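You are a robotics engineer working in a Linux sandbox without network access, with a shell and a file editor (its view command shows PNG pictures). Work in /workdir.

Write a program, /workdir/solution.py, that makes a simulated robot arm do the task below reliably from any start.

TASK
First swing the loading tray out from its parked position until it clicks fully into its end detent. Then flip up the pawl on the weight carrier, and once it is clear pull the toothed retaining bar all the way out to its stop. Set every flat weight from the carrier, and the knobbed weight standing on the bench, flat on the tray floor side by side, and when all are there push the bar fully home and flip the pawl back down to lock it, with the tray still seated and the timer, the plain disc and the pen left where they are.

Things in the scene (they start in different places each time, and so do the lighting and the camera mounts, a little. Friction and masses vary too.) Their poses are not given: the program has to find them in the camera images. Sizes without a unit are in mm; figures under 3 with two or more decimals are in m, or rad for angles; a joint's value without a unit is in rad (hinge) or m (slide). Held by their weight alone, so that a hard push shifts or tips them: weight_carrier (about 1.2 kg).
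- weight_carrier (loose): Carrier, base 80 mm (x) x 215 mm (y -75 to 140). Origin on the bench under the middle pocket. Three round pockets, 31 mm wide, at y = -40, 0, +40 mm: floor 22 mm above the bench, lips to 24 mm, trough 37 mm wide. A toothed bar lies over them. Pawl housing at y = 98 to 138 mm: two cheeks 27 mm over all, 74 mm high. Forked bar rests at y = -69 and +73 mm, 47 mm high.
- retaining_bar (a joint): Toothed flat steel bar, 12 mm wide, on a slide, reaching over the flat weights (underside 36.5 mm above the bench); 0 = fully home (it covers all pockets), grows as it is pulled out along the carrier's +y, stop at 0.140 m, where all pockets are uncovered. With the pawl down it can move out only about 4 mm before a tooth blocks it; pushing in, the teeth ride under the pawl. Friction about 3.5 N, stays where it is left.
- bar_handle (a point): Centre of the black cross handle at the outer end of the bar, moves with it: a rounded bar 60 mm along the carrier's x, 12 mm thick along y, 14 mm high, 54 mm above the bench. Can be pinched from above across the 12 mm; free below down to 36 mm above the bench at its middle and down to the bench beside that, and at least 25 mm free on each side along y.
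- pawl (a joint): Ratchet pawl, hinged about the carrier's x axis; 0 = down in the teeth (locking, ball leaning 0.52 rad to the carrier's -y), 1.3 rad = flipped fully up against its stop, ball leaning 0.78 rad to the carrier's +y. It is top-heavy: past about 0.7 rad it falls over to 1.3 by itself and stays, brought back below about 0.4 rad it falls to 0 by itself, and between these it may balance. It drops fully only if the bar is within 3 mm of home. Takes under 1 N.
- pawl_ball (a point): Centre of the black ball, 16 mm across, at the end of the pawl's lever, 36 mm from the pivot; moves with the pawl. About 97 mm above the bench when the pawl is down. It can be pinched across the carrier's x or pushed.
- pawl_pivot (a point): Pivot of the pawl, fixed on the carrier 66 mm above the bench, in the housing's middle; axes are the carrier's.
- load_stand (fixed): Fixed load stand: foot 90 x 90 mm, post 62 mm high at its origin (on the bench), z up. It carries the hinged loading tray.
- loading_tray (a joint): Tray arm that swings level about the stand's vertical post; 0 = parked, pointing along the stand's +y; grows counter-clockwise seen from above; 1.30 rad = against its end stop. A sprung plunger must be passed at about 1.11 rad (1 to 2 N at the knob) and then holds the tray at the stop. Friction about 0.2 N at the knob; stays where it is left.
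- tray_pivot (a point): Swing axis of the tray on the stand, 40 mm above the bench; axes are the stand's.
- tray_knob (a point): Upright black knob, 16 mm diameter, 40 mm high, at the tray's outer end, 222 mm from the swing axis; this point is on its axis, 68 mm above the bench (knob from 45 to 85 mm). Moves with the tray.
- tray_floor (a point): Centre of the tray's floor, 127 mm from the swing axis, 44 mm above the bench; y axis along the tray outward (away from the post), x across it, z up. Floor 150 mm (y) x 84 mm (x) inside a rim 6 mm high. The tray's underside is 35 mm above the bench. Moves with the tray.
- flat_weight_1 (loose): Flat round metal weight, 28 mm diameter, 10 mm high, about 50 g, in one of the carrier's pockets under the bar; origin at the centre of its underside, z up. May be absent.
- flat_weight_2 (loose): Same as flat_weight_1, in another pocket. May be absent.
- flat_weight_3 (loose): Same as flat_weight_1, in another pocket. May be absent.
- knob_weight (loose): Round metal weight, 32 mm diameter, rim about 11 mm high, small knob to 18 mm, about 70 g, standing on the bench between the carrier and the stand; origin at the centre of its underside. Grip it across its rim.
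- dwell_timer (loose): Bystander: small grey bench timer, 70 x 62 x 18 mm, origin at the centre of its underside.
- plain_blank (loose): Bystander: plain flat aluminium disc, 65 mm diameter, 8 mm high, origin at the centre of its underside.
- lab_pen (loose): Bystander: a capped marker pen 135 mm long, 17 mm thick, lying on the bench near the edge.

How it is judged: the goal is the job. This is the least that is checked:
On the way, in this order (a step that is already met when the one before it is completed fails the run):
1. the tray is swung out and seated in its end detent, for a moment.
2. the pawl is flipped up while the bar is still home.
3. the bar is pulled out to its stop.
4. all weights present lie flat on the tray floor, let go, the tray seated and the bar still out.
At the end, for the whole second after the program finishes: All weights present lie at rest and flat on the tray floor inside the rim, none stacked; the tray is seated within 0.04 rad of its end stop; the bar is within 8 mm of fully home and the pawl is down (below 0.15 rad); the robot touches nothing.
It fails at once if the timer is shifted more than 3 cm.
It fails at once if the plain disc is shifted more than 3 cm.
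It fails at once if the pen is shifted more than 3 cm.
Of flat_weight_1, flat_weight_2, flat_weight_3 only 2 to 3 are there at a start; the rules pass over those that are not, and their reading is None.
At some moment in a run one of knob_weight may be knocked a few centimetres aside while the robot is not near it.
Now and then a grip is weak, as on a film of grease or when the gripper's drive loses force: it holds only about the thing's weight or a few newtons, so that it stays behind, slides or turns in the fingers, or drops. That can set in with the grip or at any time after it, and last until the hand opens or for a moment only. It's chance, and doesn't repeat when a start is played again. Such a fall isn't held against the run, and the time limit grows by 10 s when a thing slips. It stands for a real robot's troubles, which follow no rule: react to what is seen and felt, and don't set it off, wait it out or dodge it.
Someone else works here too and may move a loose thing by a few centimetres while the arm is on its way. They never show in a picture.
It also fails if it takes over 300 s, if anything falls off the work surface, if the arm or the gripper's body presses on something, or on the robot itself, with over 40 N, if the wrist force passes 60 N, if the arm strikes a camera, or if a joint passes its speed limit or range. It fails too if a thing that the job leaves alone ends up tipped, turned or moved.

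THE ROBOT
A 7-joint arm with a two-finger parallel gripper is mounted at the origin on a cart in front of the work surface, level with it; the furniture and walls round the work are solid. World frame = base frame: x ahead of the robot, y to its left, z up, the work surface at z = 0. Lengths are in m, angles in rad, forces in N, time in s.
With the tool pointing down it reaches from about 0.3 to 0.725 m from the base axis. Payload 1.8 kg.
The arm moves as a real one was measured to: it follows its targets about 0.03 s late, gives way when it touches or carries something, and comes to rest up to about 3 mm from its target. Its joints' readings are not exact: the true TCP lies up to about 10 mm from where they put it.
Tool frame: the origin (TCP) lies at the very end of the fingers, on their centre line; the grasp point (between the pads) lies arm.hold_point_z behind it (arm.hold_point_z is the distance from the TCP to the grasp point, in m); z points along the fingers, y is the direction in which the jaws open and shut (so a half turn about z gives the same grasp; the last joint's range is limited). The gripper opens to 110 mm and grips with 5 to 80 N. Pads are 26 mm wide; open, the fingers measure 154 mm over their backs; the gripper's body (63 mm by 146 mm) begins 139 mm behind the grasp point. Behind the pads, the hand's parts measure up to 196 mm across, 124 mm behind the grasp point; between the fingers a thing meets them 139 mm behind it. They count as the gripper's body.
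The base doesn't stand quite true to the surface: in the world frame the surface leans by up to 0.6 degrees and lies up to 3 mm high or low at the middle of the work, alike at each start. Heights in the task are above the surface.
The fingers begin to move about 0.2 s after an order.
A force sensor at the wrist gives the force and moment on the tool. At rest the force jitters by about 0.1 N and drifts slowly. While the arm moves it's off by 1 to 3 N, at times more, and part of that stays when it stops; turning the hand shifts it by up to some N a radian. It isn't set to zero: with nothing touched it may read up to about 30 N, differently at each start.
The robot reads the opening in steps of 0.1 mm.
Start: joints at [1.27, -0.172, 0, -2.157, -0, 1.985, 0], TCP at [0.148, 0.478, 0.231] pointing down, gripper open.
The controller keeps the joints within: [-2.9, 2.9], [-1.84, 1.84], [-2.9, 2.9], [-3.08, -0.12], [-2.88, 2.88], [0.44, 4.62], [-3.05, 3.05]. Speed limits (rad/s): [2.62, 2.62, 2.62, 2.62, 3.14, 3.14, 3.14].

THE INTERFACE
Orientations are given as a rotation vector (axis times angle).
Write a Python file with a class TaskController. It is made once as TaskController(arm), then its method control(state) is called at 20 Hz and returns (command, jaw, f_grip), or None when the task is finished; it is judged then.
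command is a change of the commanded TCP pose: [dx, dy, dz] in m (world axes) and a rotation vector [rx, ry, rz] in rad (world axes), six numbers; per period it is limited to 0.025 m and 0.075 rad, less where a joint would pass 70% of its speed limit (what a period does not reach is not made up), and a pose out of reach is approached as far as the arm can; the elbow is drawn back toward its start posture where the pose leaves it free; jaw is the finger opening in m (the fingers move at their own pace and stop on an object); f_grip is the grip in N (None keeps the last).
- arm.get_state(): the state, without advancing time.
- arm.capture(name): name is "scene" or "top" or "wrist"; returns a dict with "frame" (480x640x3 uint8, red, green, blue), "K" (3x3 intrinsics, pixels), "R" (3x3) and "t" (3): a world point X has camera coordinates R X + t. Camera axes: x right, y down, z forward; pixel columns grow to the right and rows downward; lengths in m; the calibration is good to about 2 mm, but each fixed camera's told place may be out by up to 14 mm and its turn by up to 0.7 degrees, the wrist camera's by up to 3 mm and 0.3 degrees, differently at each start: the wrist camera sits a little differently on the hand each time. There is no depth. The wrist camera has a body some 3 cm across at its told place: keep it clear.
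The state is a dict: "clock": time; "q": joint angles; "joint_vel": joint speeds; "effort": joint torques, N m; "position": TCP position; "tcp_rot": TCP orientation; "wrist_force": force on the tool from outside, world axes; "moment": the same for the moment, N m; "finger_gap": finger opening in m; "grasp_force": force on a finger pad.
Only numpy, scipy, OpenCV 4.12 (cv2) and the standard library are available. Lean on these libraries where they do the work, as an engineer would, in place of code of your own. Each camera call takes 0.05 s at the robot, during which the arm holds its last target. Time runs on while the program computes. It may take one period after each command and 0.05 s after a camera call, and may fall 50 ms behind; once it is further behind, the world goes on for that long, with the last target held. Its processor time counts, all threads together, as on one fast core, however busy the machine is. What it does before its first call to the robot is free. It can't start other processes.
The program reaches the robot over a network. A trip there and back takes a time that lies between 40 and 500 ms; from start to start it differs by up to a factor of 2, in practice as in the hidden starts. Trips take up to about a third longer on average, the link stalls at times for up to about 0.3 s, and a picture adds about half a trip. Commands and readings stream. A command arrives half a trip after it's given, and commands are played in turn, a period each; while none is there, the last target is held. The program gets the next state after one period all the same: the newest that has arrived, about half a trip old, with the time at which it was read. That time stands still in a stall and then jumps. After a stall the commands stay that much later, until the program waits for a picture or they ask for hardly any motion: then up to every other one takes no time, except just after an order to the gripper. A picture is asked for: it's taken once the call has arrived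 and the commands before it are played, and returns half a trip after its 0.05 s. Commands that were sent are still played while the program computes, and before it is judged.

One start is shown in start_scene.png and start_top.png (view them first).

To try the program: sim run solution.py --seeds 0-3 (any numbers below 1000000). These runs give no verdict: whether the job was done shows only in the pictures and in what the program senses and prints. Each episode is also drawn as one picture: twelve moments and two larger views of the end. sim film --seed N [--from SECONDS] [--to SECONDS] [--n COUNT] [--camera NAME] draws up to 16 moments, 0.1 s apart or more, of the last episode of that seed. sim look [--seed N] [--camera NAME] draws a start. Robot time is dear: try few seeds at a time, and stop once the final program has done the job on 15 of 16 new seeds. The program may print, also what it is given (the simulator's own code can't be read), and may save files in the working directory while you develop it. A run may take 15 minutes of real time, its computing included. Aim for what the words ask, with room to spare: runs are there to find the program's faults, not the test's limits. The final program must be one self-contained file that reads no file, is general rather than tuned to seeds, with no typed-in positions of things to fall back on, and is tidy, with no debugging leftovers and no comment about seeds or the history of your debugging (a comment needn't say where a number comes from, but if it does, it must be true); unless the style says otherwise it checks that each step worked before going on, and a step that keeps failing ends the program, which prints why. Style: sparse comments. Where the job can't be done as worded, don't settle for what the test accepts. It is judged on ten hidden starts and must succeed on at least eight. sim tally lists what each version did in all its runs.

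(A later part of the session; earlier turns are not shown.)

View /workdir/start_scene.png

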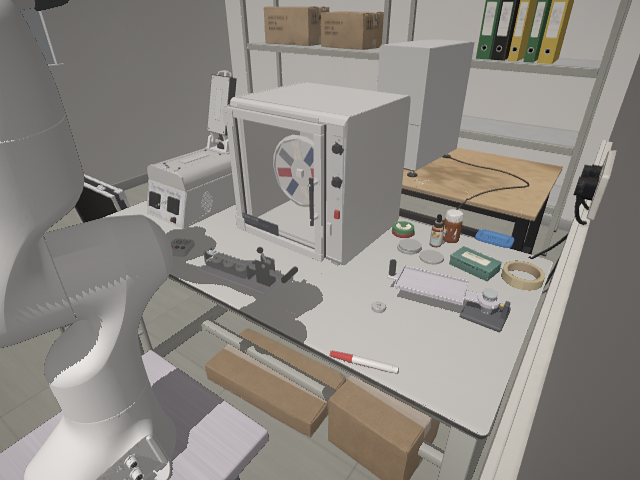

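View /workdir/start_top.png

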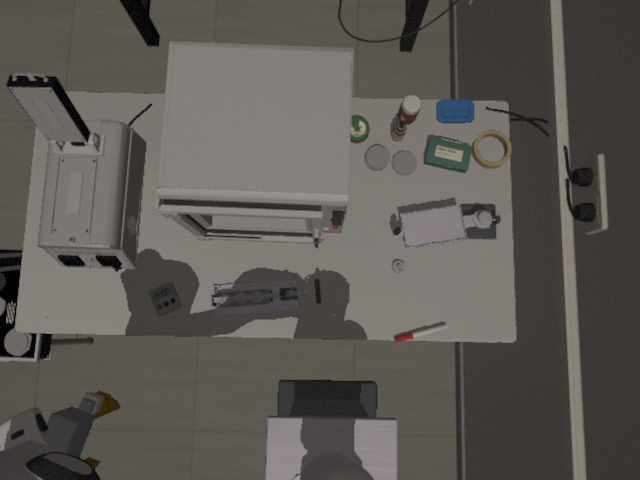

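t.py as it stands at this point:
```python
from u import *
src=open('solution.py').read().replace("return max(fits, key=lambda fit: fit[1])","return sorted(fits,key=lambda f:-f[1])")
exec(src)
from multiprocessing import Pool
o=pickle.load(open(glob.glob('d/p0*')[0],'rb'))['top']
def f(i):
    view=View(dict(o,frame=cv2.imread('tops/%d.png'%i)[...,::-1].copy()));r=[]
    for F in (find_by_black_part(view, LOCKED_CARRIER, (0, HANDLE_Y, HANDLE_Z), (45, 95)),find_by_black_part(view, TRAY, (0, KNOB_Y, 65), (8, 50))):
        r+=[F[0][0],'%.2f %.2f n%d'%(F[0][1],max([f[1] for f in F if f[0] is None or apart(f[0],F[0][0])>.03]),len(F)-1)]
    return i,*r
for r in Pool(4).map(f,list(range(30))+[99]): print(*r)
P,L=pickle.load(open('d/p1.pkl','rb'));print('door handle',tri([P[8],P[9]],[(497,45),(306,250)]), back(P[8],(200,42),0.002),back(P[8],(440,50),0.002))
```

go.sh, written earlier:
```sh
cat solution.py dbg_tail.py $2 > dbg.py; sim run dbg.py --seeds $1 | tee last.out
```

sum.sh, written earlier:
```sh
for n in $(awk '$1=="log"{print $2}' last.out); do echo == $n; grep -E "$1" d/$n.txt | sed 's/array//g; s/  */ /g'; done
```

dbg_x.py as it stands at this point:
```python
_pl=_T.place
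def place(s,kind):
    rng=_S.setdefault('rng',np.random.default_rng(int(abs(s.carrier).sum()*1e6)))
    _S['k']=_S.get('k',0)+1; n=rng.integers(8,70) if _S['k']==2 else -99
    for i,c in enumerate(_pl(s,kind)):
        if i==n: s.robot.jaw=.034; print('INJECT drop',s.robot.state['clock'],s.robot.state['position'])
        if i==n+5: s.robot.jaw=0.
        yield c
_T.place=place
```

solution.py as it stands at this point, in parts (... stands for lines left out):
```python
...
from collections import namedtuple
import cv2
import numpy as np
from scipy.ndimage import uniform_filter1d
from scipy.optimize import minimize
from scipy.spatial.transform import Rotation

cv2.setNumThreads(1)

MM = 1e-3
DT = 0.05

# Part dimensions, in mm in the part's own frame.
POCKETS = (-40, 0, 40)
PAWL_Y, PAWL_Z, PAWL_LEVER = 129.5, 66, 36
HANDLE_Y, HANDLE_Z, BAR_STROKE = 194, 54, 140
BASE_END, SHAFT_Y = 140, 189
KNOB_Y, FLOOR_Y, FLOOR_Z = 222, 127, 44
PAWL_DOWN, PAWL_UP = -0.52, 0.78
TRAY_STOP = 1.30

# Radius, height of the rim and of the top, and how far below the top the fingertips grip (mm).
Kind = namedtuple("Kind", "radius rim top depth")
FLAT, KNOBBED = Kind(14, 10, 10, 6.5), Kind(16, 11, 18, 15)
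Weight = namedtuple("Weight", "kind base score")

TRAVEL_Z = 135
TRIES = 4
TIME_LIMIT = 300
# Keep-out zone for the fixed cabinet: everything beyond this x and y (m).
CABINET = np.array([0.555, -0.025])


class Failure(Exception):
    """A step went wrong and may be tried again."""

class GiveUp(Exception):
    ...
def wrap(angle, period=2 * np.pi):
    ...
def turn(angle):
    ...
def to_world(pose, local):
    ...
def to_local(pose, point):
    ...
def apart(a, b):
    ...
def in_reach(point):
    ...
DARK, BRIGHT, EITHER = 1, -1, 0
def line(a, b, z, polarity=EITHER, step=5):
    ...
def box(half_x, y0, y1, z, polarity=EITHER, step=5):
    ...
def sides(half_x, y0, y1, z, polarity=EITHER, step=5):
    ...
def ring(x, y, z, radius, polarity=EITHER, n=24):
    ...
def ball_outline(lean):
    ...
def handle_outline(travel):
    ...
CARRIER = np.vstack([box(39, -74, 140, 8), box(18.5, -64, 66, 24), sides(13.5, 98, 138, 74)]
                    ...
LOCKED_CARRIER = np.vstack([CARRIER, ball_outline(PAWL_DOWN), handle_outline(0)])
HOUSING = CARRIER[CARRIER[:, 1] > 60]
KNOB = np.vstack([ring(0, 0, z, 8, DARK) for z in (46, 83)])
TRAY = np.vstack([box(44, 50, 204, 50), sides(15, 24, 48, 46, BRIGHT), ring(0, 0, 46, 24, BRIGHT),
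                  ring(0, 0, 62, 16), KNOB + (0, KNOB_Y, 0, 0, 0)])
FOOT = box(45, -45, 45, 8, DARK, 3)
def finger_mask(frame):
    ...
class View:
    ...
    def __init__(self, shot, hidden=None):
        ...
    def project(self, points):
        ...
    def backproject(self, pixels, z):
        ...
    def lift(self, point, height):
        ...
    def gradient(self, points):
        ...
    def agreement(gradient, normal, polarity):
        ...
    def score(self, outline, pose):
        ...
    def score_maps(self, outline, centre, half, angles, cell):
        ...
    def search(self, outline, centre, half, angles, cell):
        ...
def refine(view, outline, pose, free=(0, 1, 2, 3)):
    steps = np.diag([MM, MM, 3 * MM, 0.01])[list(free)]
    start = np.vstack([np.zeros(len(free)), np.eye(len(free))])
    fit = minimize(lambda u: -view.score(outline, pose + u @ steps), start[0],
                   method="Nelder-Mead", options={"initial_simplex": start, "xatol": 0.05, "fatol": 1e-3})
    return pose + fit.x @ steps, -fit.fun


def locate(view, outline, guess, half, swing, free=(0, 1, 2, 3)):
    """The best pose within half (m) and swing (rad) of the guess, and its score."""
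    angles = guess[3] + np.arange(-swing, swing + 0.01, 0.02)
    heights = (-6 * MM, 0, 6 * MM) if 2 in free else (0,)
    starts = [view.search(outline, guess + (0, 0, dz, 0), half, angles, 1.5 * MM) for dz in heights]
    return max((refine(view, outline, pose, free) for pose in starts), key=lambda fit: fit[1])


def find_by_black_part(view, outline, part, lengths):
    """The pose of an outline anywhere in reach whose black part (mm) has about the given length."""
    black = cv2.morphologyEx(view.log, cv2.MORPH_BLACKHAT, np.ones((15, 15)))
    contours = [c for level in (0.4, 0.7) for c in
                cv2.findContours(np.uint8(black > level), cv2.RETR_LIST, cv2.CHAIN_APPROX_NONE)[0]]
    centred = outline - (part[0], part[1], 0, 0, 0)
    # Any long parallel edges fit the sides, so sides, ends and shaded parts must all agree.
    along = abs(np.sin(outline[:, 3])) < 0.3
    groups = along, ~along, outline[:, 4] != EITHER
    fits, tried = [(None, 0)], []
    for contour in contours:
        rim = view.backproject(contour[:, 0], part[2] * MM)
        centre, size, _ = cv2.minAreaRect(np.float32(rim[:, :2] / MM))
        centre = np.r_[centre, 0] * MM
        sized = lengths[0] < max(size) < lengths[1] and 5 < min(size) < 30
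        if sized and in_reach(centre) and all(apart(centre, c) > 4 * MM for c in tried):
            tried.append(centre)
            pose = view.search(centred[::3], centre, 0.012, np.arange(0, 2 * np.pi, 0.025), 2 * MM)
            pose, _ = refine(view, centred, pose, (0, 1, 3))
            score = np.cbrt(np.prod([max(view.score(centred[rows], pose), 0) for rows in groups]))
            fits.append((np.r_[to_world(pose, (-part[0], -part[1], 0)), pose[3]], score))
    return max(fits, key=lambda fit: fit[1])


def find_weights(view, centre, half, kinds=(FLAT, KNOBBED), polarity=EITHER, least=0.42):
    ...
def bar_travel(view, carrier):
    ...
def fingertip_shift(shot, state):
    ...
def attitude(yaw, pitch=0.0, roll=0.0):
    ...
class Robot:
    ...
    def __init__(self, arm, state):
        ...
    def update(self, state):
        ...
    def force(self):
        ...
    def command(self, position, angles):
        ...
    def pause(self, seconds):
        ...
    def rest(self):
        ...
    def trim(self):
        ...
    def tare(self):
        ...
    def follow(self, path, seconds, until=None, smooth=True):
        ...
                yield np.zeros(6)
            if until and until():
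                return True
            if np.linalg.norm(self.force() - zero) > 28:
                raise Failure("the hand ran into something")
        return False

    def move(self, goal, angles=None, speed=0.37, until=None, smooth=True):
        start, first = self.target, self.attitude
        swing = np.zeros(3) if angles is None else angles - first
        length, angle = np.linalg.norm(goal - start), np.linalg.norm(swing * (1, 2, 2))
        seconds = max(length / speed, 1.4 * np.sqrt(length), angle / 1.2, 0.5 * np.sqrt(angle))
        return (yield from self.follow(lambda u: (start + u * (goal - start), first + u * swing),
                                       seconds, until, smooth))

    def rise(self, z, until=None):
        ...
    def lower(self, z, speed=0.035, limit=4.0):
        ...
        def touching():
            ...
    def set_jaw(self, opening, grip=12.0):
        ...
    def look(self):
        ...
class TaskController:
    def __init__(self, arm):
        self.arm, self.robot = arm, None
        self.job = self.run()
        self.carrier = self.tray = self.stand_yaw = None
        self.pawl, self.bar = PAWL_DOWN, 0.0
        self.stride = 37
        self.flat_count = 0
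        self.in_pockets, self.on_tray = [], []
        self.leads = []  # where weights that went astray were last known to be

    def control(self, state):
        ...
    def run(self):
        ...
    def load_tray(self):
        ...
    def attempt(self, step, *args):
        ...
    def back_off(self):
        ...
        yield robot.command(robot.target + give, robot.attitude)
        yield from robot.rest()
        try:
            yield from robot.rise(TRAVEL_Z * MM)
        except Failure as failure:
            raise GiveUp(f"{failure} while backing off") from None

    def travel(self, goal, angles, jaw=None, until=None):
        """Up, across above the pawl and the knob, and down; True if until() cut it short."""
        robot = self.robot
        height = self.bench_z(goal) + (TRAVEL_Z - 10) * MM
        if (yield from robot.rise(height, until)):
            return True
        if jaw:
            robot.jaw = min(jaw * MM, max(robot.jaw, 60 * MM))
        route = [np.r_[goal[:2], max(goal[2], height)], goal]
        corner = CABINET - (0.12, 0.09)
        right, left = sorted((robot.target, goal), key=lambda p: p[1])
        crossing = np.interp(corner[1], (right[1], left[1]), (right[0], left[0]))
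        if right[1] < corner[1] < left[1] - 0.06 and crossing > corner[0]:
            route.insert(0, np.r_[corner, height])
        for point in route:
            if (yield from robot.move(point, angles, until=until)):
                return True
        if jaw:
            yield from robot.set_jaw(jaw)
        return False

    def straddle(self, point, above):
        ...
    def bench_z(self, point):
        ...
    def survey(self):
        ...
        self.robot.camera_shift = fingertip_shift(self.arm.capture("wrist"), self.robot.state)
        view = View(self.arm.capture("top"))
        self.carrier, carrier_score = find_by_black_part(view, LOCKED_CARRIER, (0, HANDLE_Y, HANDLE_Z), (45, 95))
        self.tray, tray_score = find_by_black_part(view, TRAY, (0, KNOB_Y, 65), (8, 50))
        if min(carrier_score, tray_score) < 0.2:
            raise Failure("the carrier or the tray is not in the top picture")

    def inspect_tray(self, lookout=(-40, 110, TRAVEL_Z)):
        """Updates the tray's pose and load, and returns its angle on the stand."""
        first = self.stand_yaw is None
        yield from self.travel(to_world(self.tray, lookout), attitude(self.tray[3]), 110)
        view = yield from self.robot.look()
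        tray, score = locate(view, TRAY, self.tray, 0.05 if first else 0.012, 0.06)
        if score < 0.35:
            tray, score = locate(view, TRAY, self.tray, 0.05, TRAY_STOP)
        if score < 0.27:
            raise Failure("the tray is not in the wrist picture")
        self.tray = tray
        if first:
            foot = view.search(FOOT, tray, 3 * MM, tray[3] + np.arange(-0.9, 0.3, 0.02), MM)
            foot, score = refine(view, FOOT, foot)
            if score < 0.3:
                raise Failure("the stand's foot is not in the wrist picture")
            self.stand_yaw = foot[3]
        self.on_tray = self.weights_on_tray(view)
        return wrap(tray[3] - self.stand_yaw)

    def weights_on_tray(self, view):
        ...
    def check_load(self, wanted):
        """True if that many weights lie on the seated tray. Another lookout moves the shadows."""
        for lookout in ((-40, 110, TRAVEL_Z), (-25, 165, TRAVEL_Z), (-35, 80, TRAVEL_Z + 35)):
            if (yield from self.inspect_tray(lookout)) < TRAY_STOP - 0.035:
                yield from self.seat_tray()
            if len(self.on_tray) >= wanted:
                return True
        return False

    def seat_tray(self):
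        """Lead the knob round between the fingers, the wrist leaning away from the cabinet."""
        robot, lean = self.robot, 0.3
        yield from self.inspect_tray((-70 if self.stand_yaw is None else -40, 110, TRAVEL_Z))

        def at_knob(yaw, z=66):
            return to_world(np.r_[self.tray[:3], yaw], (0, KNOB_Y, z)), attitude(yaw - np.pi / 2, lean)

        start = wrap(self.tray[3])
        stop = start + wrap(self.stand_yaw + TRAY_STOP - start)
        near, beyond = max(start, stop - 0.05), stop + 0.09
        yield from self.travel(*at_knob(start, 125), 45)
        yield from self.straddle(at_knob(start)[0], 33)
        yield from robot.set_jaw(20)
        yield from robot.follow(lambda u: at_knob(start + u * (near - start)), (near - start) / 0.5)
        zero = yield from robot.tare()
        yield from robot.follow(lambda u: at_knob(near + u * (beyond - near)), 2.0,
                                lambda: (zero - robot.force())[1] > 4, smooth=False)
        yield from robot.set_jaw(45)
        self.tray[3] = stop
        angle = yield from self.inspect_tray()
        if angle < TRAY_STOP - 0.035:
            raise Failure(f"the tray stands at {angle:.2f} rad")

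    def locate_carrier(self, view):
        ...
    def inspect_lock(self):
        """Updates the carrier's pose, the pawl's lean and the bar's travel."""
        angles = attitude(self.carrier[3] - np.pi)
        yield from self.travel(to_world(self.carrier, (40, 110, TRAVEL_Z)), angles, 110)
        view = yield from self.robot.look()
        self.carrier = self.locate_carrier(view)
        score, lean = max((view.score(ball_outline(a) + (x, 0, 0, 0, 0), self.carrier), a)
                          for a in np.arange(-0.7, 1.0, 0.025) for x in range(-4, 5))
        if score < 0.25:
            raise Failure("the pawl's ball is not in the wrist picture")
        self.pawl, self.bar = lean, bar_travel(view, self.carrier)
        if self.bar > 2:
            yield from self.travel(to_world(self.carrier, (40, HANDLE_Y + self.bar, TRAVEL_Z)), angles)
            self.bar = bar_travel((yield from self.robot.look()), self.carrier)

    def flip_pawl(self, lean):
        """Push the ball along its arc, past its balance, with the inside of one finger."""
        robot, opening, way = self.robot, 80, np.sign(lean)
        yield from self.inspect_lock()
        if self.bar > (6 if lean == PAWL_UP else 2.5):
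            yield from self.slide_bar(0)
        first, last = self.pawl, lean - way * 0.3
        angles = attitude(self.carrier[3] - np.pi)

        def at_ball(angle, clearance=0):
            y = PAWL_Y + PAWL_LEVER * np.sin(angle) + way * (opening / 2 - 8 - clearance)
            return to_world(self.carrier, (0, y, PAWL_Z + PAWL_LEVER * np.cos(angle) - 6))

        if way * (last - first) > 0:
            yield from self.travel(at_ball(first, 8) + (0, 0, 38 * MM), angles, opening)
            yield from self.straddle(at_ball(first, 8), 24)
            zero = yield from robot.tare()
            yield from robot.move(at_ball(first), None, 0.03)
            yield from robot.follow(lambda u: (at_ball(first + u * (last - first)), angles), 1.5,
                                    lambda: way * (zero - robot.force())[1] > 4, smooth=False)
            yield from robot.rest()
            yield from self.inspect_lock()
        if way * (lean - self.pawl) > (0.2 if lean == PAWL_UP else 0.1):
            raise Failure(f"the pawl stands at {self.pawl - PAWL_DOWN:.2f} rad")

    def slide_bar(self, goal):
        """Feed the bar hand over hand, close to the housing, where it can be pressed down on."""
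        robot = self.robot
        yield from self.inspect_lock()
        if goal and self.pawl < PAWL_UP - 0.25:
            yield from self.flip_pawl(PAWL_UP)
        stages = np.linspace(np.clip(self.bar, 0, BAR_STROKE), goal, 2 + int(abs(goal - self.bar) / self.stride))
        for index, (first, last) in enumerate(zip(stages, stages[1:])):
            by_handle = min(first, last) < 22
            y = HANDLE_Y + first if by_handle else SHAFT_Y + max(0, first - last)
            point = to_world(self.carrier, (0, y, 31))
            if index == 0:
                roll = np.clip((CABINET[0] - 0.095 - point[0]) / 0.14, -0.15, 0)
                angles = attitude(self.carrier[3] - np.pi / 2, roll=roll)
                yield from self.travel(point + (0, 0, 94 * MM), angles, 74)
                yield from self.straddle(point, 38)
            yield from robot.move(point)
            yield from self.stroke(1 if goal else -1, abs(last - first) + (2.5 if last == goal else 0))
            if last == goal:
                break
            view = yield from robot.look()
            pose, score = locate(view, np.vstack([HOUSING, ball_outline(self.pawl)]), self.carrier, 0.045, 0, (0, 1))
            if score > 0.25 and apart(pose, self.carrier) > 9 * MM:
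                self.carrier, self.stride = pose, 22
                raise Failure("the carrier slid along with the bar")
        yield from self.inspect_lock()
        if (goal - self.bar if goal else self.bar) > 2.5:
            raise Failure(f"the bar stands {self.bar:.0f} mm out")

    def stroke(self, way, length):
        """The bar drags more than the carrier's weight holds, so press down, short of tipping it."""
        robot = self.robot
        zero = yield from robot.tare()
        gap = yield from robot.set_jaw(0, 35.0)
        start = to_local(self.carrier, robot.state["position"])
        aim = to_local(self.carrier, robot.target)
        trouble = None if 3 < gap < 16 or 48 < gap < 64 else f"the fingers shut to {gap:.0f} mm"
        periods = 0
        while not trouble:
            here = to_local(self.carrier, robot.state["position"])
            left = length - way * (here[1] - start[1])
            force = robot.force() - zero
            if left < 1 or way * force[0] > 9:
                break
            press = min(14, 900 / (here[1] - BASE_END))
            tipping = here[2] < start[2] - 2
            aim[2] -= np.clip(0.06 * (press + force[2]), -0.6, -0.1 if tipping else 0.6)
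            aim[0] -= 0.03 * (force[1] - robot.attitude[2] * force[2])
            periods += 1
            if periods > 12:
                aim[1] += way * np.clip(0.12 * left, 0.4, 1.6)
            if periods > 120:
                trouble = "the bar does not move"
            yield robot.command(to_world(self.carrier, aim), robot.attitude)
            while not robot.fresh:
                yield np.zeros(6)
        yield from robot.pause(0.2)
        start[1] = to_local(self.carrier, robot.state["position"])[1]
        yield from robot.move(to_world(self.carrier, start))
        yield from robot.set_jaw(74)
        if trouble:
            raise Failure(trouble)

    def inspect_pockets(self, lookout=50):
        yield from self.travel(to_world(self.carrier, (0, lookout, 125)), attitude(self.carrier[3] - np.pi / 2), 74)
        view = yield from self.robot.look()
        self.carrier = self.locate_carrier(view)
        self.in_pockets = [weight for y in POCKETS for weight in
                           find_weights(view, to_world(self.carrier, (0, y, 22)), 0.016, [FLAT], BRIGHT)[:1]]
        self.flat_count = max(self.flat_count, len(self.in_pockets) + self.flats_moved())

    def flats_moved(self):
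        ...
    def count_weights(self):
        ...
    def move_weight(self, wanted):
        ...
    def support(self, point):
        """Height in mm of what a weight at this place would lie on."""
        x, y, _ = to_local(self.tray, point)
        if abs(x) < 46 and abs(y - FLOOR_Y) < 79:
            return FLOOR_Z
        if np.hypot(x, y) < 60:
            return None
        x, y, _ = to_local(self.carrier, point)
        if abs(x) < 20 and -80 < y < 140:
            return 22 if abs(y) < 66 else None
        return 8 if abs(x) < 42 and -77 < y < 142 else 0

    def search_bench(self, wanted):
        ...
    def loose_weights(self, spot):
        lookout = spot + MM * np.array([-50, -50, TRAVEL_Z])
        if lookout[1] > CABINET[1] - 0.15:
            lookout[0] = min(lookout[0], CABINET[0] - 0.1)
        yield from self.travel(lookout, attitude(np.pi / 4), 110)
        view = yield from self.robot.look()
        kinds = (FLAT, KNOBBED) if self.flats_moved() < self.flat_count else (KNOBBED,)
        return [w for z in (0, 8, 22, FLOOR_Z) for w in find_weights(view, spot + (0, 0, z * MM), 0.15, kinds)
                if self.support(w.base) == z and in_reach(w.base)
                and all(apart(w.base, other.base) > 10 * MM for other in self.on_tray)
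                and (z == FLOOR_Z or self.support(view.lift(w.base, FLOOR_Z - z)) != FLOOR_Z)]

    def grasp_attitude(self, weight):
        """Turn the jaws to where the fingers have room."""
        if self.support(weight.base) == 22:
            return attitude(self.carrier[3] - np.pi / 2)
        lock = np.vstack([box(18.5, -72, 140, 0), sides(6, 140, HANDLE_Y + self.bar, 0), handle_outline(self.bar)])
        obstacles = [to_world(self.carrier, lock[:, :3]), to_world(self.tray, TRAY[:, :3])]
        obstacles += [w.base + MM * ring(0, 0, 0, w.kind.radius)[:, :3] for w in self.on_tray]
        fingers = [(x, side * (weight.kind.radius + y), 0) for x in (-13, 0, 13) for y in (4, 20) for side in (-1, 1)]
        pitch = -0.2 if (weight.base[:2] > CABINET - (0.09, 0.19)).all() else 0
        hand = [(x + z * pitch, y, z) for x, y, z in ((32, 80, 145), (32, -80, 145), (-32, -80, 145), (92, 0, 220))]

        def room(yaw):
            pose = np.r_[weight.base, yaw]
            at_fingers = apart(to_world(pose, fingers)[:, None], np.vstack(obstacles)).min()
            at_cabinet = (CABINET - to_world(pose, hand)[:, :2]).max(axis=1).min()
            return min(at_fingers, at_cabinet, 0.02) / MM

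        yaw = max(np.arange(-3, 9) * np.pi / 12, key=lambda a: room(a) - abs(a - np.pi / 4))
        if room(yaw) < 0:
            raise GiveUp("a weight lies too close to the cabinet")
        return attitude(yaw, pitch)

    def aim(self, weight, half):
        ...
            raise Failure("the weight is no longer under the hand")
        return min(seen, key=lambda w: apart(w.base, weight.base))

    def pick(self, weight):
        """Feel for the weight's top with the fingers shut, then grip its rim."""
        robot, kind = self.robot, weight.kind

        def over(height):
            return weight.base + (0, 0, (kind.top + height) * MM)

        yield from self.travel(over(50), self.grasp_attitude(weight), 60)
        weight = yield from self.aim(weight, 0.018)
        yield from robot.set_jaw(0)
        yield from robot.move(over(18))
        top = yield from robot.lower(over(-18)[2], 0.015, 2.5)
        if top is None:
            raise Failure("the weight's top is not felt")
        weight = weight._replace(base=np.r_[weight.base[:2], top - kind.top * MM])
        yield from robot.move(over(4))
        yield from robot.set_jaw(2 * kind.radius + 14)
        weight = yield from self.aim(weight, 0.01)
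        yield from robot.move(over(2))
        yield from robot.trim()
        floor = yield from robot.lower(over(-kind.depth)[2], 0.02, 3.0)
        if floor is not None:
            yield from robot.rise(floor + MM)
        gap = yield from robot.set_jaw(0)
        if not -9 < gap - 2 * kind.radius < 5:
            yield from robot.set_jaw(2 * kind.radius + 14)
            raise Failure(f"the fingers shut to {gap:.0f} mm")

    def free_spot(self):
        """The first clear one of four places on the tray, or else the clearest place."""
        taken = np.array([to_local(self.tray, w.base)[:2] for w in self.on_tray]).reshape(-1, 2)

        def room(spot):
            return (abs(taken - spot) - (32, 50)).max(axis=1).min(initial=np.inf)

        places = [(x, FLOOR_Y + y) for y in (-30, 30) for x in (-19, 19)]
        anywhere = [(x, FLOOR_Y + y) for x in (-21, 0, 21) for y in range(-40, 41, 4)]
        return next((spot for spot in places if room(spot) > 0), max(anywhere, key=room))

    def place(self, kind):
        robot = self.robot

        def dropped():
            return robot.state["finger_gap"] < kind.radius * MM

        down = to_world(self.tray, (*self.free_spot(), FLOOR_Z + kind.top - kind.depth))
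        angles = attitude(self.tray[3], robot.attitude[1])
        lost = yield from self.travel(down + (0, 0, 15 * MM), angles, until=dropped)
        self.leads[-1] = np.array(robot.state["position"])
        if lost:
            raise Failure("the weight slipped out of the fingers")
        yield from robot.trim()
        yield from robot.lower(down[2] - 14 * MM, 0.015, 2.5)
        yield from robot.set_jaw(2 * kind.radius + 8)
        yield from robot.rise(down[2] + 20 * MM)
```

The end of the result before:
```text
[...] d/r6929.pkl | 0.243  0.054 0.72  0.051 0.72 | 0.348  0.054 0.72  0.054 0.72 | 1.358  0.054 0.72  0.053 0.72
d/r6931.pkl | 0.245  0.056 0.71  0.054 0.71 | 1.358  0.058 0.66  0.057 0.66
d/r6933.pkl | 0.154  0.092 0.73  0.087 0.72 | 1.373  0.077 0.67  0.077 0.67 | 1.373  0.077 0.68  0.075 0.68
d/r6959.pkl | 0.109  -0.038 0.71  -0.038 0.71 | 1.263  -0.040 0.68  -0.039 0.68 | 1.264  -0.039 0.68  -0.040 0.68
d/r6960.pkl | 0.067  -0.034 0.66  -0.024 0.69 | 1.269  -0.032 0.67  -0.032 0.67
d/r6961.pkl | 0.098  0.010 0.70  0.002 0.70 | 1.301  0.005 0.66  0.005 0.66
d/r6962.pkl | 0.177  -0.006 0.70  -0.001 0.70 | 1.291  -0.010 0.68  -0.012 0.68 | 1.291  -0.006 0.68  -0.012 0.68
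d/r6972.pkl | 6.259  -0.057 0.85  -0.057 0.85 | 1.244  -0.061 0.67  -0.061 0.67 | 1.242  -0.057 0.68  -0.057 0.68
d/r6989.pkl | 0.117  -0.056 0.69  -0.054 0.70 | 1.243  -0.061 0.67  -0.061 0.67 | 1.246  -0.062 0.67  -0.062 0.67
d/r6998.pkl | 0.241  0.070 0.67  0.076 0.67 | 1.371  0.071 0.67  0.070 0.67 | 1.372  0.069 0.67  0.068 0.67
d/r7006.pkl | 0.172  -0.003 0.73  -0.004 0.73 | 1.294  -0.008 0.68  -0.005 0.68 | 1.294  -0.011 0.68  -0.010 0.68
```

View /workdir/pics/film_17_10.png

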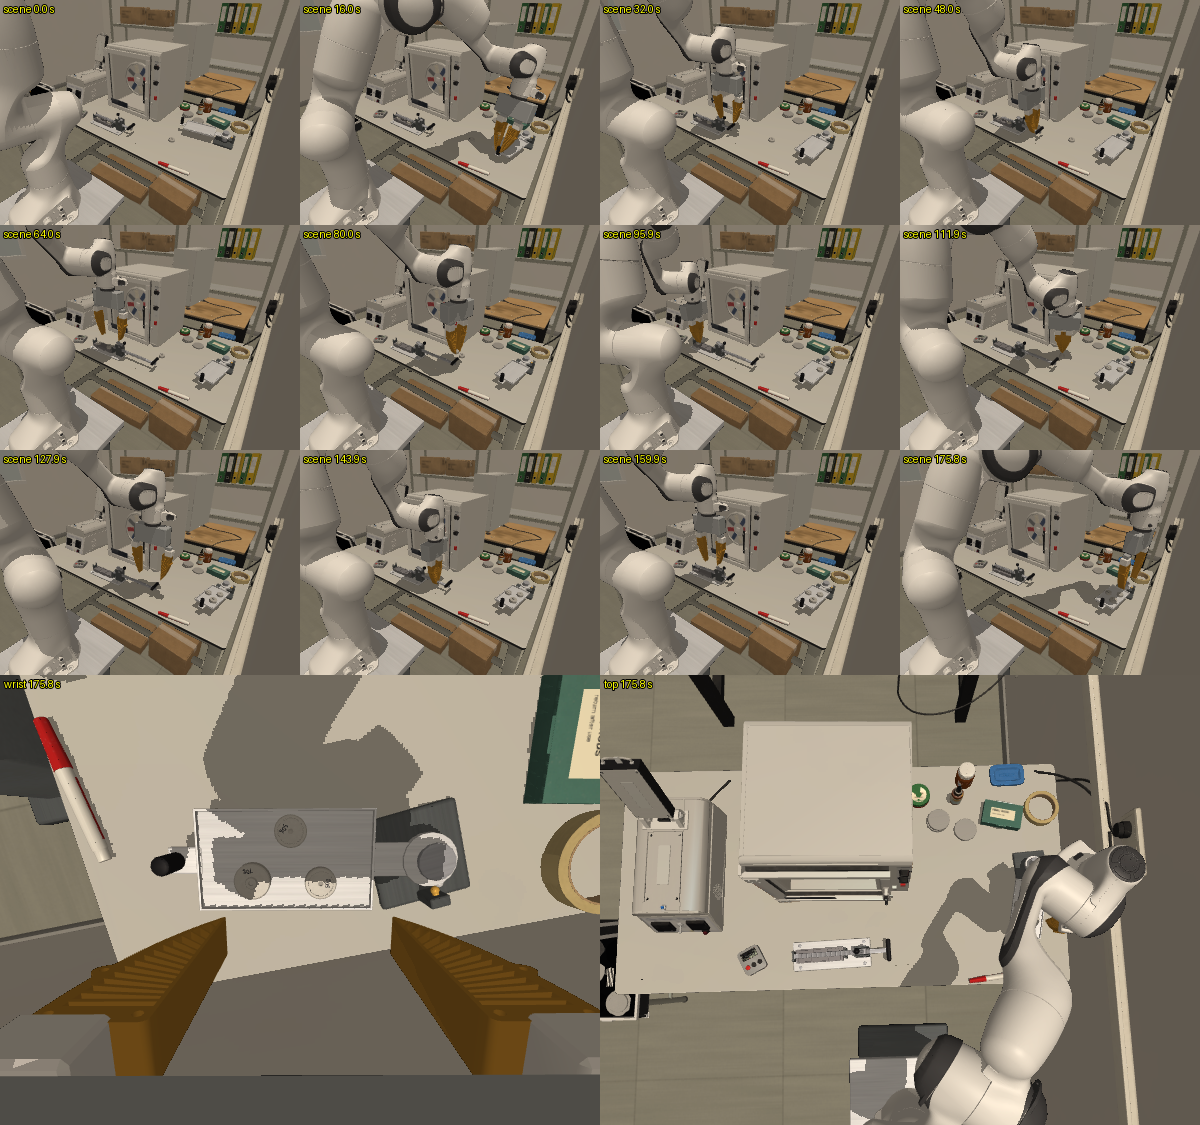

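```bash
cd /workdir; python3 - <<'E'
s=open('solution.py').read()
def R(a,b):
    global s
    assert a in s,a
    s=s.replace(a,b)
def B(a,b,new):
    global s
    i=s.index(a);j=s.index(b,i);s=s[:i]+new+s[j:]
B("        if first:\n            foot","        self.on_tray = self.weights_on_tray",'''        guess, swing = (tray[3] - 0.3, 0.6) if first else (self.stand_yaw, 0.04)
        foot, score = locate(view, FOOT, np.r_[tray[:3], guess], 4 * MM, swing)
        if score < 0.3:
            raise Failure("the stand's foot is not in the wrist picture")
        self.stand_yaw = foot[3]
''')
R("lookout=(-40, 110, TRAVEL_Z)","lookout=TRAY_LOOKOUTS[0]")
R("((-40, 110, TRAVEL_Z), (-25, 165, TRAVEL_Z), (-35, 80, TRAVEL_Z + 35))","TRAY_LOOKOUTS")
R("TRAVEL_Z = 135\n","TRAVEL_Z = 135\nTRAY_LOOKOUTS = (-28, 115, TRAVEL_Z), (-20, 160, TRAVEL_Z), (-20, 85, TRAVEL_Z + 35)\n")
R("None else -40, 110","None else -28, 110")
R("        self.stride = 37\n","        self.bar_home, self.stride = None, 37\n")
R('''        if self.bar > 2:
''','''        if self.bar_home is None:
            self.bar_home = np.clip(self.bar, -1, 0.5)
        if self.bar > 6:
''')
R("if self.bar > (6 if lean == PAWL_UP else 2.5):","if self.bar > self.bar_home + (6 if lean == PAWL_UP else 1.6):")
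R("(goal - self.bar if goal else self.bar) > 2.5","(goal - self.bar if goal else self.bar - self.bar_home) > 1.4")
R("abs(last - first) + (2.5 if last == goal else 0))","abs(last - first), last == goal)")
B("    def stroke(","    def inspect_pockets",'''    def stroke(self, way, length, to_stop):
        """The bar drags more than the carrier's weight holds, so press down, short of tipping it."""
        robot = self.robot
        zero = yield from robot.tare()
        gap = yield from robot.set_jaw(0, 35.0)
        start = to_local(self.carrier, robot.state["position"])
        aim = to_local(self.carrier, robot.target)
        trouble = None if 3 < gap < 16 or 48 < gap < 64 else f"the fingers shut to {gap:.0f} mm"
        drag = []
        while not trouble:
            here = to_local(self.carrier, robot.state["position"])
            left = length - way * (here[1] - start[1])
            force = robot.force() - zero
            drag.append(way * force[0])
            stopped = drag[-1] > 9 or left < 0 and min(drag[-2:]) > 5.5
            if stopped or left < (-4 if to_stop else 1):
                break
            press = min(16, 900 / (here[1] - BASE_END))
            tipping = here[2] < start[2] - 2
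            aim[2] -= np.clip(0.06 * (press + force[2]), -0.6, -0.1 if tipping else 0.6)
            aim[0] -= 0.06 * (force[1] - robot.attitude[2] * force[2])
            if len(drag) > 12:
                aim[1] += way * np.clip(0.12 * left, 0.4, 1.6)
            if len(drag) > 120:
                trouble = "the bar does not move"
            yield robot.command(to_world(self.carrier, aim), robot.attitude)
            while not robot.fresh:
                yield np.zeros(6)
        yield from robot.pause(0.2)
        start[1] = to_local(self.carrier, robot.state["position"])[1]
        yield from robot.move(to_world(self.carrier, start))
        yield from robot.set_jaw(74)
        if trouble:
            raise Failure(trouble)

''')
B("    def grasp_attitude(","    def aim(",'''    def obstacles(self):
        lock = np.vstack([box(18.5, -72, BASE_END, 0), sides(6, BASE_END, HANDLE_Y + self.bar, 0),
                          handle_outline(self.bar)])
        placed = [w.base + MM * ring(0, 0, 0, w.kind.radius)[:, :3] for w in self.on_tray]
        return np.vstack([to_world(self.carrier, lock[:, :3]), to_world(self.tray, TRAY[:, :3])] + placed)

    def plan_grasp(self, weight):
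        """The attitude, and the offset along the pads, that leave fingers and hand most room."""
        level = self.support(weight.base)
        if level == POCKET_Z:
            return attitude(self.carrier[3] - np.pi / 2), np.zeros(3)
        obstacles = self.obstacles()
        pitch = -0.2 if (weight.base[:2] > CABINET - (0.09, 0.19)).all() else 0
        hand = HAND + np.outer(HAND[:, 2], (pitch, 0, 0))
        options = []
        for yaw in np.arange(-3, 9) * np.pi / 12:
            for shift in (0, -7, 7):
                offset = turn(yaw) @ (shift * MM, 0, 0)
                pose = np.r_[weight.base + offset, yaw]
                fingers = (abs(to_local(pose, obstacles)[:, :2]) - (14, weight.kind.radius + 27)).max(axis=1).min()
                body = (CABINET - to_world(pose, hand)[:, :2]).max(axis=1).min() / MM
                if body > 0 and (fingers > -2 or level):
                    options.append((min(fingers, body, 10) - abs(yaw - np.pi / 4) - abs(shift) / 2, yaw, offset))
        if not options:
            raise GiveUp("a weight lies where there is no room for the hand")
        _, yaw, offset = max(options, key=lambda option: option[0])
        return attitude(yaw, pitch), offset

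''')
R('''
        def over(height):
            return weight.base + (0''','''        angles, offset = self.plan_grasp(weight)
        on_bench = self.support(weight.base) == 0

        def over(height):
            return weight.base + offset + (0''')
R("self.grasp_attitude(weight)","angles")
R('''        yield from self.travel(over(50), angles, 60)''','''        yield from self.travel(over(50), angles, 2 * kind.radius + 24)''')
R('''mm")

    def free_spot''','''mm")
        if on_bench:
            yield from self.draw_clear(weight)

    def draw_clear(self, weight):
        """Slide a held weight out from under the edge of the tray or the bar."""
        nearest = min(self.obstacles(), key=lambda point: apart(point, weight.base))
        distance, needed = apart(nearest, weight.base), (weight.kind.radius + 8) * MM
        if distance < needed:
            away = (weight.base - nearest)[:2] * (needed / distance - 1)
            yield from self.robot.move(self.robot.target + np.r_[away, 4 * MM])

    def free_spot''')
R("POCKETS = (-40, 0, 40)","POCKETS, POCKET_Z, BASE_Z = (-40, 0, 40), 22, 8")
R("(0, y, 22)","(0, y, POCKET_Z)");R("return 22 if","return POCKET_Z if");R("return 8 if","return BASE_Z if");R("(0, 8, 22, FLOOR_Z)","(0, BASE_Z, POCKET_Z, FLOOR_Z)\n               ")
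R("# Keep-out zone","# Corners of the gripper's body and the camera: along the tool's x, across it, above the TCP (mm).\nHAND = np.array([(32, 80, 145), (32, -80, 145), (-32, -80, 145), (92, 0, 220)])\n# Keep-out zone")
R("def travel(self, goal, angles, jaw=None, until=None)","def travel(self, goal, angles, jaw=None, speed=SPEED, until=None)")
R("robot.move(point, angles, until=until)","robot.move(point, angles, speed, until)");R("speed=0.37","speed=SPEED");R("TRIES = 4\n","SPEED, CARRY_SPEED = 0.37, 0.27\nTRIES = 4\n")
R("angles, until=dropped","angles, speed=CARRY_SPEED, until=dropped")
R("    groups = along, ~along, outline[:, 4] != EITHER\n","    far = apart(outline, part) > 190\n    groups = along, ~along, far, outline[:, 4] != EITHER\n")
R("np.cbrt(np.prod([max(view.score(centred[rows], pose), 0) for rows in groups]))","np.prod([max(view.score(centred[rows], pose), 0) for rows in groups]) ** (1 / len(groups))")
R("so sides, ends and shaded parts must all agree.","so each group of edges must agree by itself.")
B("def locate(","def find_by_black",'''def locate(view, outline, guess, half, swing, free=(0, 1, 2, 3)):
    """The best pose within half (m) and swing (rad) of the guess, and its score."""
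    angles = guess[3] + np.arange(-swing, swing + 0.01, 0.02)
    heights = (-6 * MM, 0, 6 * MM) if 2 in free else (0,)
    starts = [view.search(outline, guess + (0, 0, dz, 0), half, angles, 1.5 * MM) for dz in heights]
    return max((refine(view, outline, pose, free) for pose in starts), key=lambda fit: fit[1])


''')
open('solution.py','w').write(s)
E
python3 t.py | awk '{gsub(/\[ +/,"[");gsub(/ +\]/,"]");print $1,$2,$6,$7,$9,$13,$14}' | paste - - 
sed -i 's/integers(8,70)/integers(12,85)/' dbg_x.py; time sh go.sh 9,4,11,12 dbg_x.py; sh sum.sh 'inspect_lock|stroke|locate 232' | cut -c1-150
```

```text
0 [0.4363 0.66 0.00 [0.6834 0.62 0.23	1 [0.4518 0.59 0.00 [0.6986 0.62 0.22
2 [0.4356 0.58 0.38 [0.7056 0.59 0.25	3 [0.4308 0.61 0.09 [0.6756 0.54 0.23
4 [0.4258 0.55 0.15 [0.6749 0.66 0.21	5 [0.4448 0.56 0.19 [0.6638 0.63 0.28
6 [0.4575 0.53 0.10 [0.7067 0.65 0.27	7 [0.4514 0.65 0.20 [0.692 0.63 0.22
8 [0.4213 0.54 0.06 [0.7006 0.64 0.26	9 [0.4574 0.51 0.11 [0.6892 0.63 0.25
10 [0.4563 0.59 0.00 [0.6938 0.48 0.26	11 [0.4063 0.54 0.18 [0.6422 0.65 0.27
12 [0.4395 0.58 0.20 [0.6617 0.61 0.31	13 [0.4654 0.60 0.00 [0.689 0.59 0.25
14 [0.4294 0.54 0.10 [0.6837 0.61 0.26	15 [0.4435 0.56 0.20 [0.6904 0.64 0.32
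16 [0.4493 0.54 0.00 [0.6958 0.63 0.27	17 [0.4591 0.58 0.22 [0.6901 0.64 0.21
18 [0.437 0.57 0.17 [0.7047 0.58 0.25	19 [0.4307 0.59 0.21 [0.6748 0.56 0.26
20 [0.4312 0.56 0.23 [0.6878 0.60 0.24	21 [0.439 0.57 0.00 [0.6598 0.55 0.26
22 [0.4226 0.55 0.00 [0.6567 0.62 0.21	23 [0.4625 0.58 0.22 [0.6851 0.53 0.23
24 [0.4439 0.46 0.16 [0.6972 0.67 0.24	25 [0.4405 0.60 0.15 [0.6582 0.59 0.27
26 [0.4344 0.54 0.13 [0.6905 0.63 0.18	27 [0.465 0.56 0.11 [0.7042 0.59 0.27
28 [0.4453 0.57 0.12 [0.6712 0.65 0.25	29 [0.4073 0.60 0.04 [0.6473 0.65 0.25
99 [0.4442 0.49 0.24 [0.6367 0.63 0.28	door handle [0.5946 0.2282 [0.5886  
seed 9: ran (147.42 s, 11.51 s of it while the program computed)
  peaks (forces smoothed over 0.04 s; joint_speed as a share of its limit): {'wrist_N': 16.77, 'joint_speed': 0.5}; upsets: ['knob_weight was moved 22 mm at 4.9 s', 'knob_weight knocked at 46.1 s']
  printed:
    INJECT drop 104.4833 [ 0.4824 -0.1709  0.1274]
    105 s, move_weight: the weight slipped out of the fingers
    Stopped: a weight is nowhere to be seen
    log r6924
seed 4: ran (209.36 s, 10.88 s of it while the program computed)
  peaks (forces smoothed over 0.04 s; joint_speed as a share of its limit): {'wrist_N': 19.09, 'joint_speed': 0.52}
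  printed:
    INJECT drop 101.9833 [ 0.4343 -0.0817  0.126 ]
    103 s, move_weight: the weight slipped out of the fingers
    Done: tray seated, 4 weights on it, bar home, pawl down
    log r6960
seed 11: ran (199.58 s, 11.32 s of it while the program computed)
  peaks (forces smoothed over 0.04 s; joint_speed as a share of its limit): {'wrist_N': 17.81, 'joint_speed': 0.52}; upsets: ['knob_weight knocked at 29.2 s']
  printed:
    INJECT drop 103.85 [ 0.4379 -0.1191  0.1291]
    105 s, move_weight: the weight slipped out of the fingers
    Done: tray seated, 3 weights on it, bar home, pawl down
    log r7012
seed 12: ran (229.24 s, 11.06 s of it while the program computed)
  peaks (forces smoothed over 0.04 s; joint_speed as a share of its limit): {'wrist_N': 18.06, 'joint_speed': 0.54}; upsets: ['knob_weight knocked at 19.7 s']
  printed:
    INJECT drop 106.5 [ 0.4305 -0.0463  0.1277]
    107 s, move_weight: the weight slipped out of the fingers
    118 s, move_weight: the weight slipped out of the fingers
    Done: tray seated, 4 weights on it, bar home, pawl down
    log r6955
seed 4 drawn, picture: /workdir/pics/film_21_4.png
seed 9 drawn, picture: /workdir/pics/film_21_9.png
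seed 11 drawn, picture: /workdir/pics/film_21_11.png
seed 12 drawn, picture: /workdir/pics/film_21_12.png
4 run
== r6924
 26.4 [4] locate 232 [0.4436 0.2441 0.0042 3.2318] 0.60
 26.4 [4] inspect_lock pawl -0.05 bar -0.5
 34.3 [5] locate 232 [0.4436 0.245 0.0038 3.2319] 0.61
 34.3 [5] inspect_lock pawl 1.30 bar 0.2
 35.3 [6] locate 232 [0.4436 0.2447 0.0041 3.2328] 0.61
 35.3 [6] inspect_lock pawl 1.30 bar -0.2
 45.2 [6] stroke ('F med', ([ 3.5, 0.6, -12.1]), 'max', ([ 4.4, 2.1, 16.4]), 'moved', ([ 3. , -36.3, -0.3]), 'sink 2.2 gap 57.2')
 50.6 [7] stroke ('F med', ([ 3.7, -0.1, -12.8]), 'max', ([ 4.4, 2.6, 16.1]), 'moved', ([ 2.7, -34.3, -0.4]), 'sink 1.3 gap 9.3')
 55.9 [8] stroke ('F med', ([ 4. , -0.1, -12.1]), 'max', ([ 5. , 3. , 16.1]), 'moved', ([ 2.8, -34.5, -0.3]), 'sink 1.4 gap 9.3')
 62.2 [9] stroke ('F med', ([ 4.3, 0.1, -11.3]), 'max', ([ 5.5, 2.5, 15.5]), 'moved', ([ 3. , -39.6, -0.4]), 'sink 2.0 gap 9.4')
 65.7 [10] locate 232 [0.4449 0.2395 0.0041 3.2359] 0.64
 67.9 [11] inspect_lock pawl 1.27 bar 141.1
 70.5 [12] locate 232 [0.4429 0.2432 0.0042 3.2336] 0.71
 71.9 [13] locate 232 [0.4423 0.2431 0.0033 3.2347] 0.71
 92.9 [17] locate 232 [0.4424 0.2428 0.0036 3.2341] 0.71
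== r6960
 27.4 [4] locate 232 [0.4424 0.2573 0.0028 3.1529] 0.73
 27.4 [4] inspect_lock pawl -0.03 bar -1.1
 34.8 [5] locate 232 [0.4423 0.2577 0.0027 3.1512] 0.70
 34.8 [5] inspect_lock pawl 1.27 bar -0.8
 35.6 [6] locate 232 [0.4423 0.2577 0.0027 3.1512] 0.70
 35.6 [6] inspect_lock pawl 1.27 bar -0.9
 45.6 [6] stroke ('F med', ([ 3.9, -0.4, -12.2]), 'max', ([ 4.8, 4.5, 18.3]), 'moved', ([ 0.2, -36.1, -0.2]), 'sink 1.9 gap 57.2')
 51.0 [7] stroke ('F med', ([ 3.9, -0.3, -12.3]), 'max', ([ 5. , 2.3, 17.7]), 'moved', ([ 0.3, -33.9, -0.6]), 'sink 1.0 gap 9.3')
 56.2 [8] stroke ('F med', ([ 3.7, -0.5, -12.6]), 'max', ([ 5.1, 3.3, 17. ]), 'moved', ([ 0.2, -34.1, -0.4]), 'sink 1.0 gap 9.3')
 61.8 [9] stroke ('F med', ([ 4.1, -0.1, -12.2]), 'max', ([ 5.8, 3.4, 16.8]), 'moved', ([ 0.1, -36. , -0.4]), 'sink 1.2 gap 9.4')
 65.3 [10] locate 232 [0.4407 0.2554 0.0026 3.1518] 0.72
 67.2 [11] inspect_lock pawl 1.27 bar 141.5
 69.7 [12] locate 232 [0.4407 0.2537 0.0025 3.1509] 0.74
 70.9 [13] locate 232 [0.4404 0.2536 0.0021 3.1505] 0.74
 91.5 [17] locate 232 [0.4405 0.2532 0.0019 3.1504] 0.73
 106.4 [20] locate 232 [0.4404 0.2533 0.0015 3.1506] 0.73
 164.5 [32] locate 232 [0.4408 0.2553 0.0025 3.1515] 0.74
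 166.4 [33] inspect_lock pawl 1.27 bar 141.4
 175.5 [33] stroke ('F med', ([ -3.6, -0.9, -13.8]), 'max', ([ 4.5, 1.8, 15.5]), 'moved', ([ 0.4, 35.1, 0.3]), 'sink 0.2 gap 9.4')
 180.7 [34] stroke ('F med', ([ -3.9, -1. , -13.5]), 'max', ([ 4.7, 2.3, 15.6]), 'moved', ([-0.2, 35. , 0.3]), 'sink 0.3 gap 9.3')
 185.9 [35] stroke ('F med', ([ -4., -1., -14.]), 'max', ([ 5.1, 2.2, 15.6]), 'moved', ([-0.1, 35. , 0.3]), 'sink 0.3 gap 9.3')
 191.5 [36] stroke ('F med', ([ -3.8, -0.5, -14.5]), 'max', ([ 6.7, 1.7, 16.2]), 'moved', ([-0.1, 35.8, 0.2]), 'sink 0.4 gap 57.2')
 195.0 [37] locate 232 [0.4391 0.2559 0.0022 3.1587] 0.70
 195.0 [37] inspect_lock pawl 1.30 bar -0.5
 195.8 [38] locate 232 [0.4391 0.2557 0.0025 3.1599] 0.70
 195.8 [38] inspect_lock pawl 1.27 bar -0.8
 203.4 [39] locate 232 [0.439 0.256 0.0026 3.1592] 0.70
 203.4 [39] inspect_lock pawl -0.03 bar -0.5
== r7012
 27.0 [4] locate 232 [0.4136 0.2559 0.0032 3.1455] 0.67
 27.0 [4] inspect_lock pawl -0.05 bar -0.9
 34.7 [5] locate 232 [0.4136 0.2564 0.0028 3.1414] 0.62
 34.7 [5] inspect_lock pawl 1.27 bar -0.2
 35.6 [6] locate 232 [0.4135 0.2561 0.0032 3.1426] 0.63
 35.6 [6] inspect_lock pawl 1.27 bar -0.6
 45.1 [6] stroke ('F med', ([ 3.7, -0.5, -11.8]), 'max', ([ 4.1, 3.4, 15.9]), 'moved', ([ -0.3, -35.3, -0.1]), 'sink 2.1 gap 57.2')
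 50.7 [7] stroke ('F med', ([ 3.4, -0.3, -12.4]), 'max', ([ 4.2, 3.1, 17.2]), 'moved', ([ -0.3, -34.8, -0.4]), 'sink 1.7 gap 9.3')
 56.0 [8] stroke ('F med', ([ 3.3, 0.3, -12.3]), 'max', ([ 4.4, 3.1, 16.8]), 'moved', ([ -0.1, -34.6, -0.3]), 'sink 1.7 gap 9.3')
 62.0 [9] stroke ('F med', ([ 3.7, -0.1, -10.9]), 'max', ([ 5.9, 3.5, 16.2]), 'moved', ([ -0.4, -39.5, -0.4]), 'sink 2.1 gap 9.4')
 65.6 [10] locate 232 [0.412 0.2516 0.0042 3.1374] 0.65
 67.9 [11] inspect_lock pawl 1.22 bar 140.6
 70.4 [12] locate 232 [0.4131 0.2511 0.0035 3.1366] 0.68
 71.7 [13] locate 232 [0.4126 0.251 0.0034 3.1354] 0.69
 92.5 [17] locate 232 [0.4128 0.2506 0.0031 3.1353] 0.69
 152.8 [31] locate 232 [0.412 0.2523 0.0035 3.1383] 0.66
 155.1 [32] inspect_lock pawl 1.25 bar 141.4
 165.2 [32] stroke ('F med', ([ -3.8, -0.9, -14.6]), 'max', ([ 5. , 2. , 16.6]), 'moved', ([ 0.6, 36.1, 0.3]), 'sink 1.2 gap 7.3')
 170.6 [33] stroke ('F med', ([ -4. , -1.2, -14.3]), 'max', ([ 4.7, 2.1, 15.9]), 'moved', ([ 0.3, 35.3, 0.4]), 'sink 0.6 gap 6.6')
 175.9 [34] stroke ('F med', ([ -3.4, -1.3, -13.8]), 'max', ([ 4.7, 2.5, 15.5]), 'moved', ([ 0.2, 35. , 0.4]), 'sink 0.7 gap 6.6')
 181.4 [35] stroke ('F med', ([ -4.3, -1. , -14.1]), 'max', ([ 7.2, 2. , 15.7]), 'moved', ([ 0.4, 35.5, 0.3]), 'sink 0.8 gap 54.3')
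 184.9 [36] locate 232 [0.4084 0.2534 0.0037 3.1508] 0.63
 184.9 [36] inspect_lock pawl 1.25 bar -1.1
 185.8 [37] locate 232 [0.4083 0.2535 0.0037 3.1509] 0.64
 185.8 [37] inspect_lock pawl 1.25 bar -1.1
 193.6 [38] locate 232 [0.4082 0.2538 0.0033 3.1502] 0.65
 193.6 [38] inspect_lock pawl -0.05 bar -0.8
== r6955
 27.7 [4] locate 232 [0.4196 0.279 0.0081 3.1601] 0.72
 27.7 [4] inspect_lock pawl -0.03 bar -1.4
 35.7 [5] locate 232 [0.4194 0.2796 0.008 3.1596] 0.69
 35.7 [5] inspect_lock pawl 1.27 bar -1.0
 36.6 [6] locate 232 [0.4194 0.2794 0.0086 3.1605] 0.70
 36.6 [6] inspect_lock pawl 1.27 bar -1.2
 46.1 [6] stroke ('F med', ([ 3.3, -0.2, -11.6]), 'max', ([ 4.4, 2.7, 15.5]), 'moved', ([ 0.6, -34.9, -0.3]), 'sink 1.3 gap 57.2')
 51.5 [7] stroke ('F med', ([ 3.6, -0.1, -12.2]), 'max', ([ 4.5, 3.2, 17.4]), 'moved', ([ 0.3, -35. , -0.5]), 'sink 1.2 gap 9.3')
 57.0 [8] stroke ('F med', ([ 3.6, -0.1, -12.7]), 'max', ([ 4.2, 3.1, 16.2]), 'moved', ([ 0.2, -34.8, -0.4]), 'sink 1.3 gap 9.3')
 62.9 [9] stroke ('F med', ([ 3.7, -0. , -11.6]), 'max', ([ 6.1, 3. , 15.9]), 'moved', ([ 0.1, -37.3, -0.3]), 'sink 1.8 gap 9.4')
 66.4 [10] locate 232 [0.4184 0.2774 0.0082 3.1605] 0.74
 68.5 [11] inspect_lock pawl 1.27 bar 141.1
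 71.2 [12] locate 232 [0.4171 0.277 0.0079 3.1591] 0.77
 72.5 [13] locate 232 [0.4165 0.2771 0.0065 3.1591] 0.77
 94.8 [17] locate 232 [0.4167 0.2767 0.0063 3.1589] 0.78
 109.9 [20] locate 232 [0.4166 0.277 0.0065 3.1593] 0.77
 183.6 [35] locate 232 [0.4185 0.2775 0.0081 3.1608] 0.73
 185.4 [36] inspect_lock pawl 1.27 bar 141.2
 194.5 [36] stroke ('F med', ([ -4.2, -1.3, -13.4]), 'max', ([ 4.9, 1.8, 15.8]), 'moved', ([-0.4, 34.9, 0.3]), 'sink 0.5 gap 7.3')
 200.1 [37] stroke ('F med', ([ -4. , -1. , -13.5]), 'max', ([ 4.7, 1.7, 16. ]), 'moved', ([-0.8, 35.4, 0.4]), 'sink 0.7 gap 6.6')
 205.5 [38] stroke ('F med', ([ -4. , -1. , -13.9]), 'max', ([ 4.6, 2.4, 15.6]), 'moved', ([-0.7, 34.7, 0.4]), 'sink 0.7 gap 6.6')
 211.0 [39] stroke ('F med', ([ -4.9, -1.2, -13.4]), 'max', ([ 8.3, 2. , 16.1]), 'moved', ([-0.3, 35.5, 0.3]), 'sink 0.8 gap 54.3')
 214.5 [40] locate 232 [0.4166 0.279 0.0081 3.1721] 0.69
 214.5 [40] inspect_lock pawl 1.27 bar -1.1
 215.4 [41] locate 232 [0.4165 0.2788 0.0085 3.1716] 0.69
 215.4 [41] inspect_lock pawl 1.25 bar -1.5
 223.2 [42] locate 232 [0.4164 0.2791 0.0082 3.172 ] 0.70
 223.2 [42] inspect_lock pawl -0.03 bar -1.1

real	3m44.628s
user	0m0.037s
sys	0m0.010s
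```

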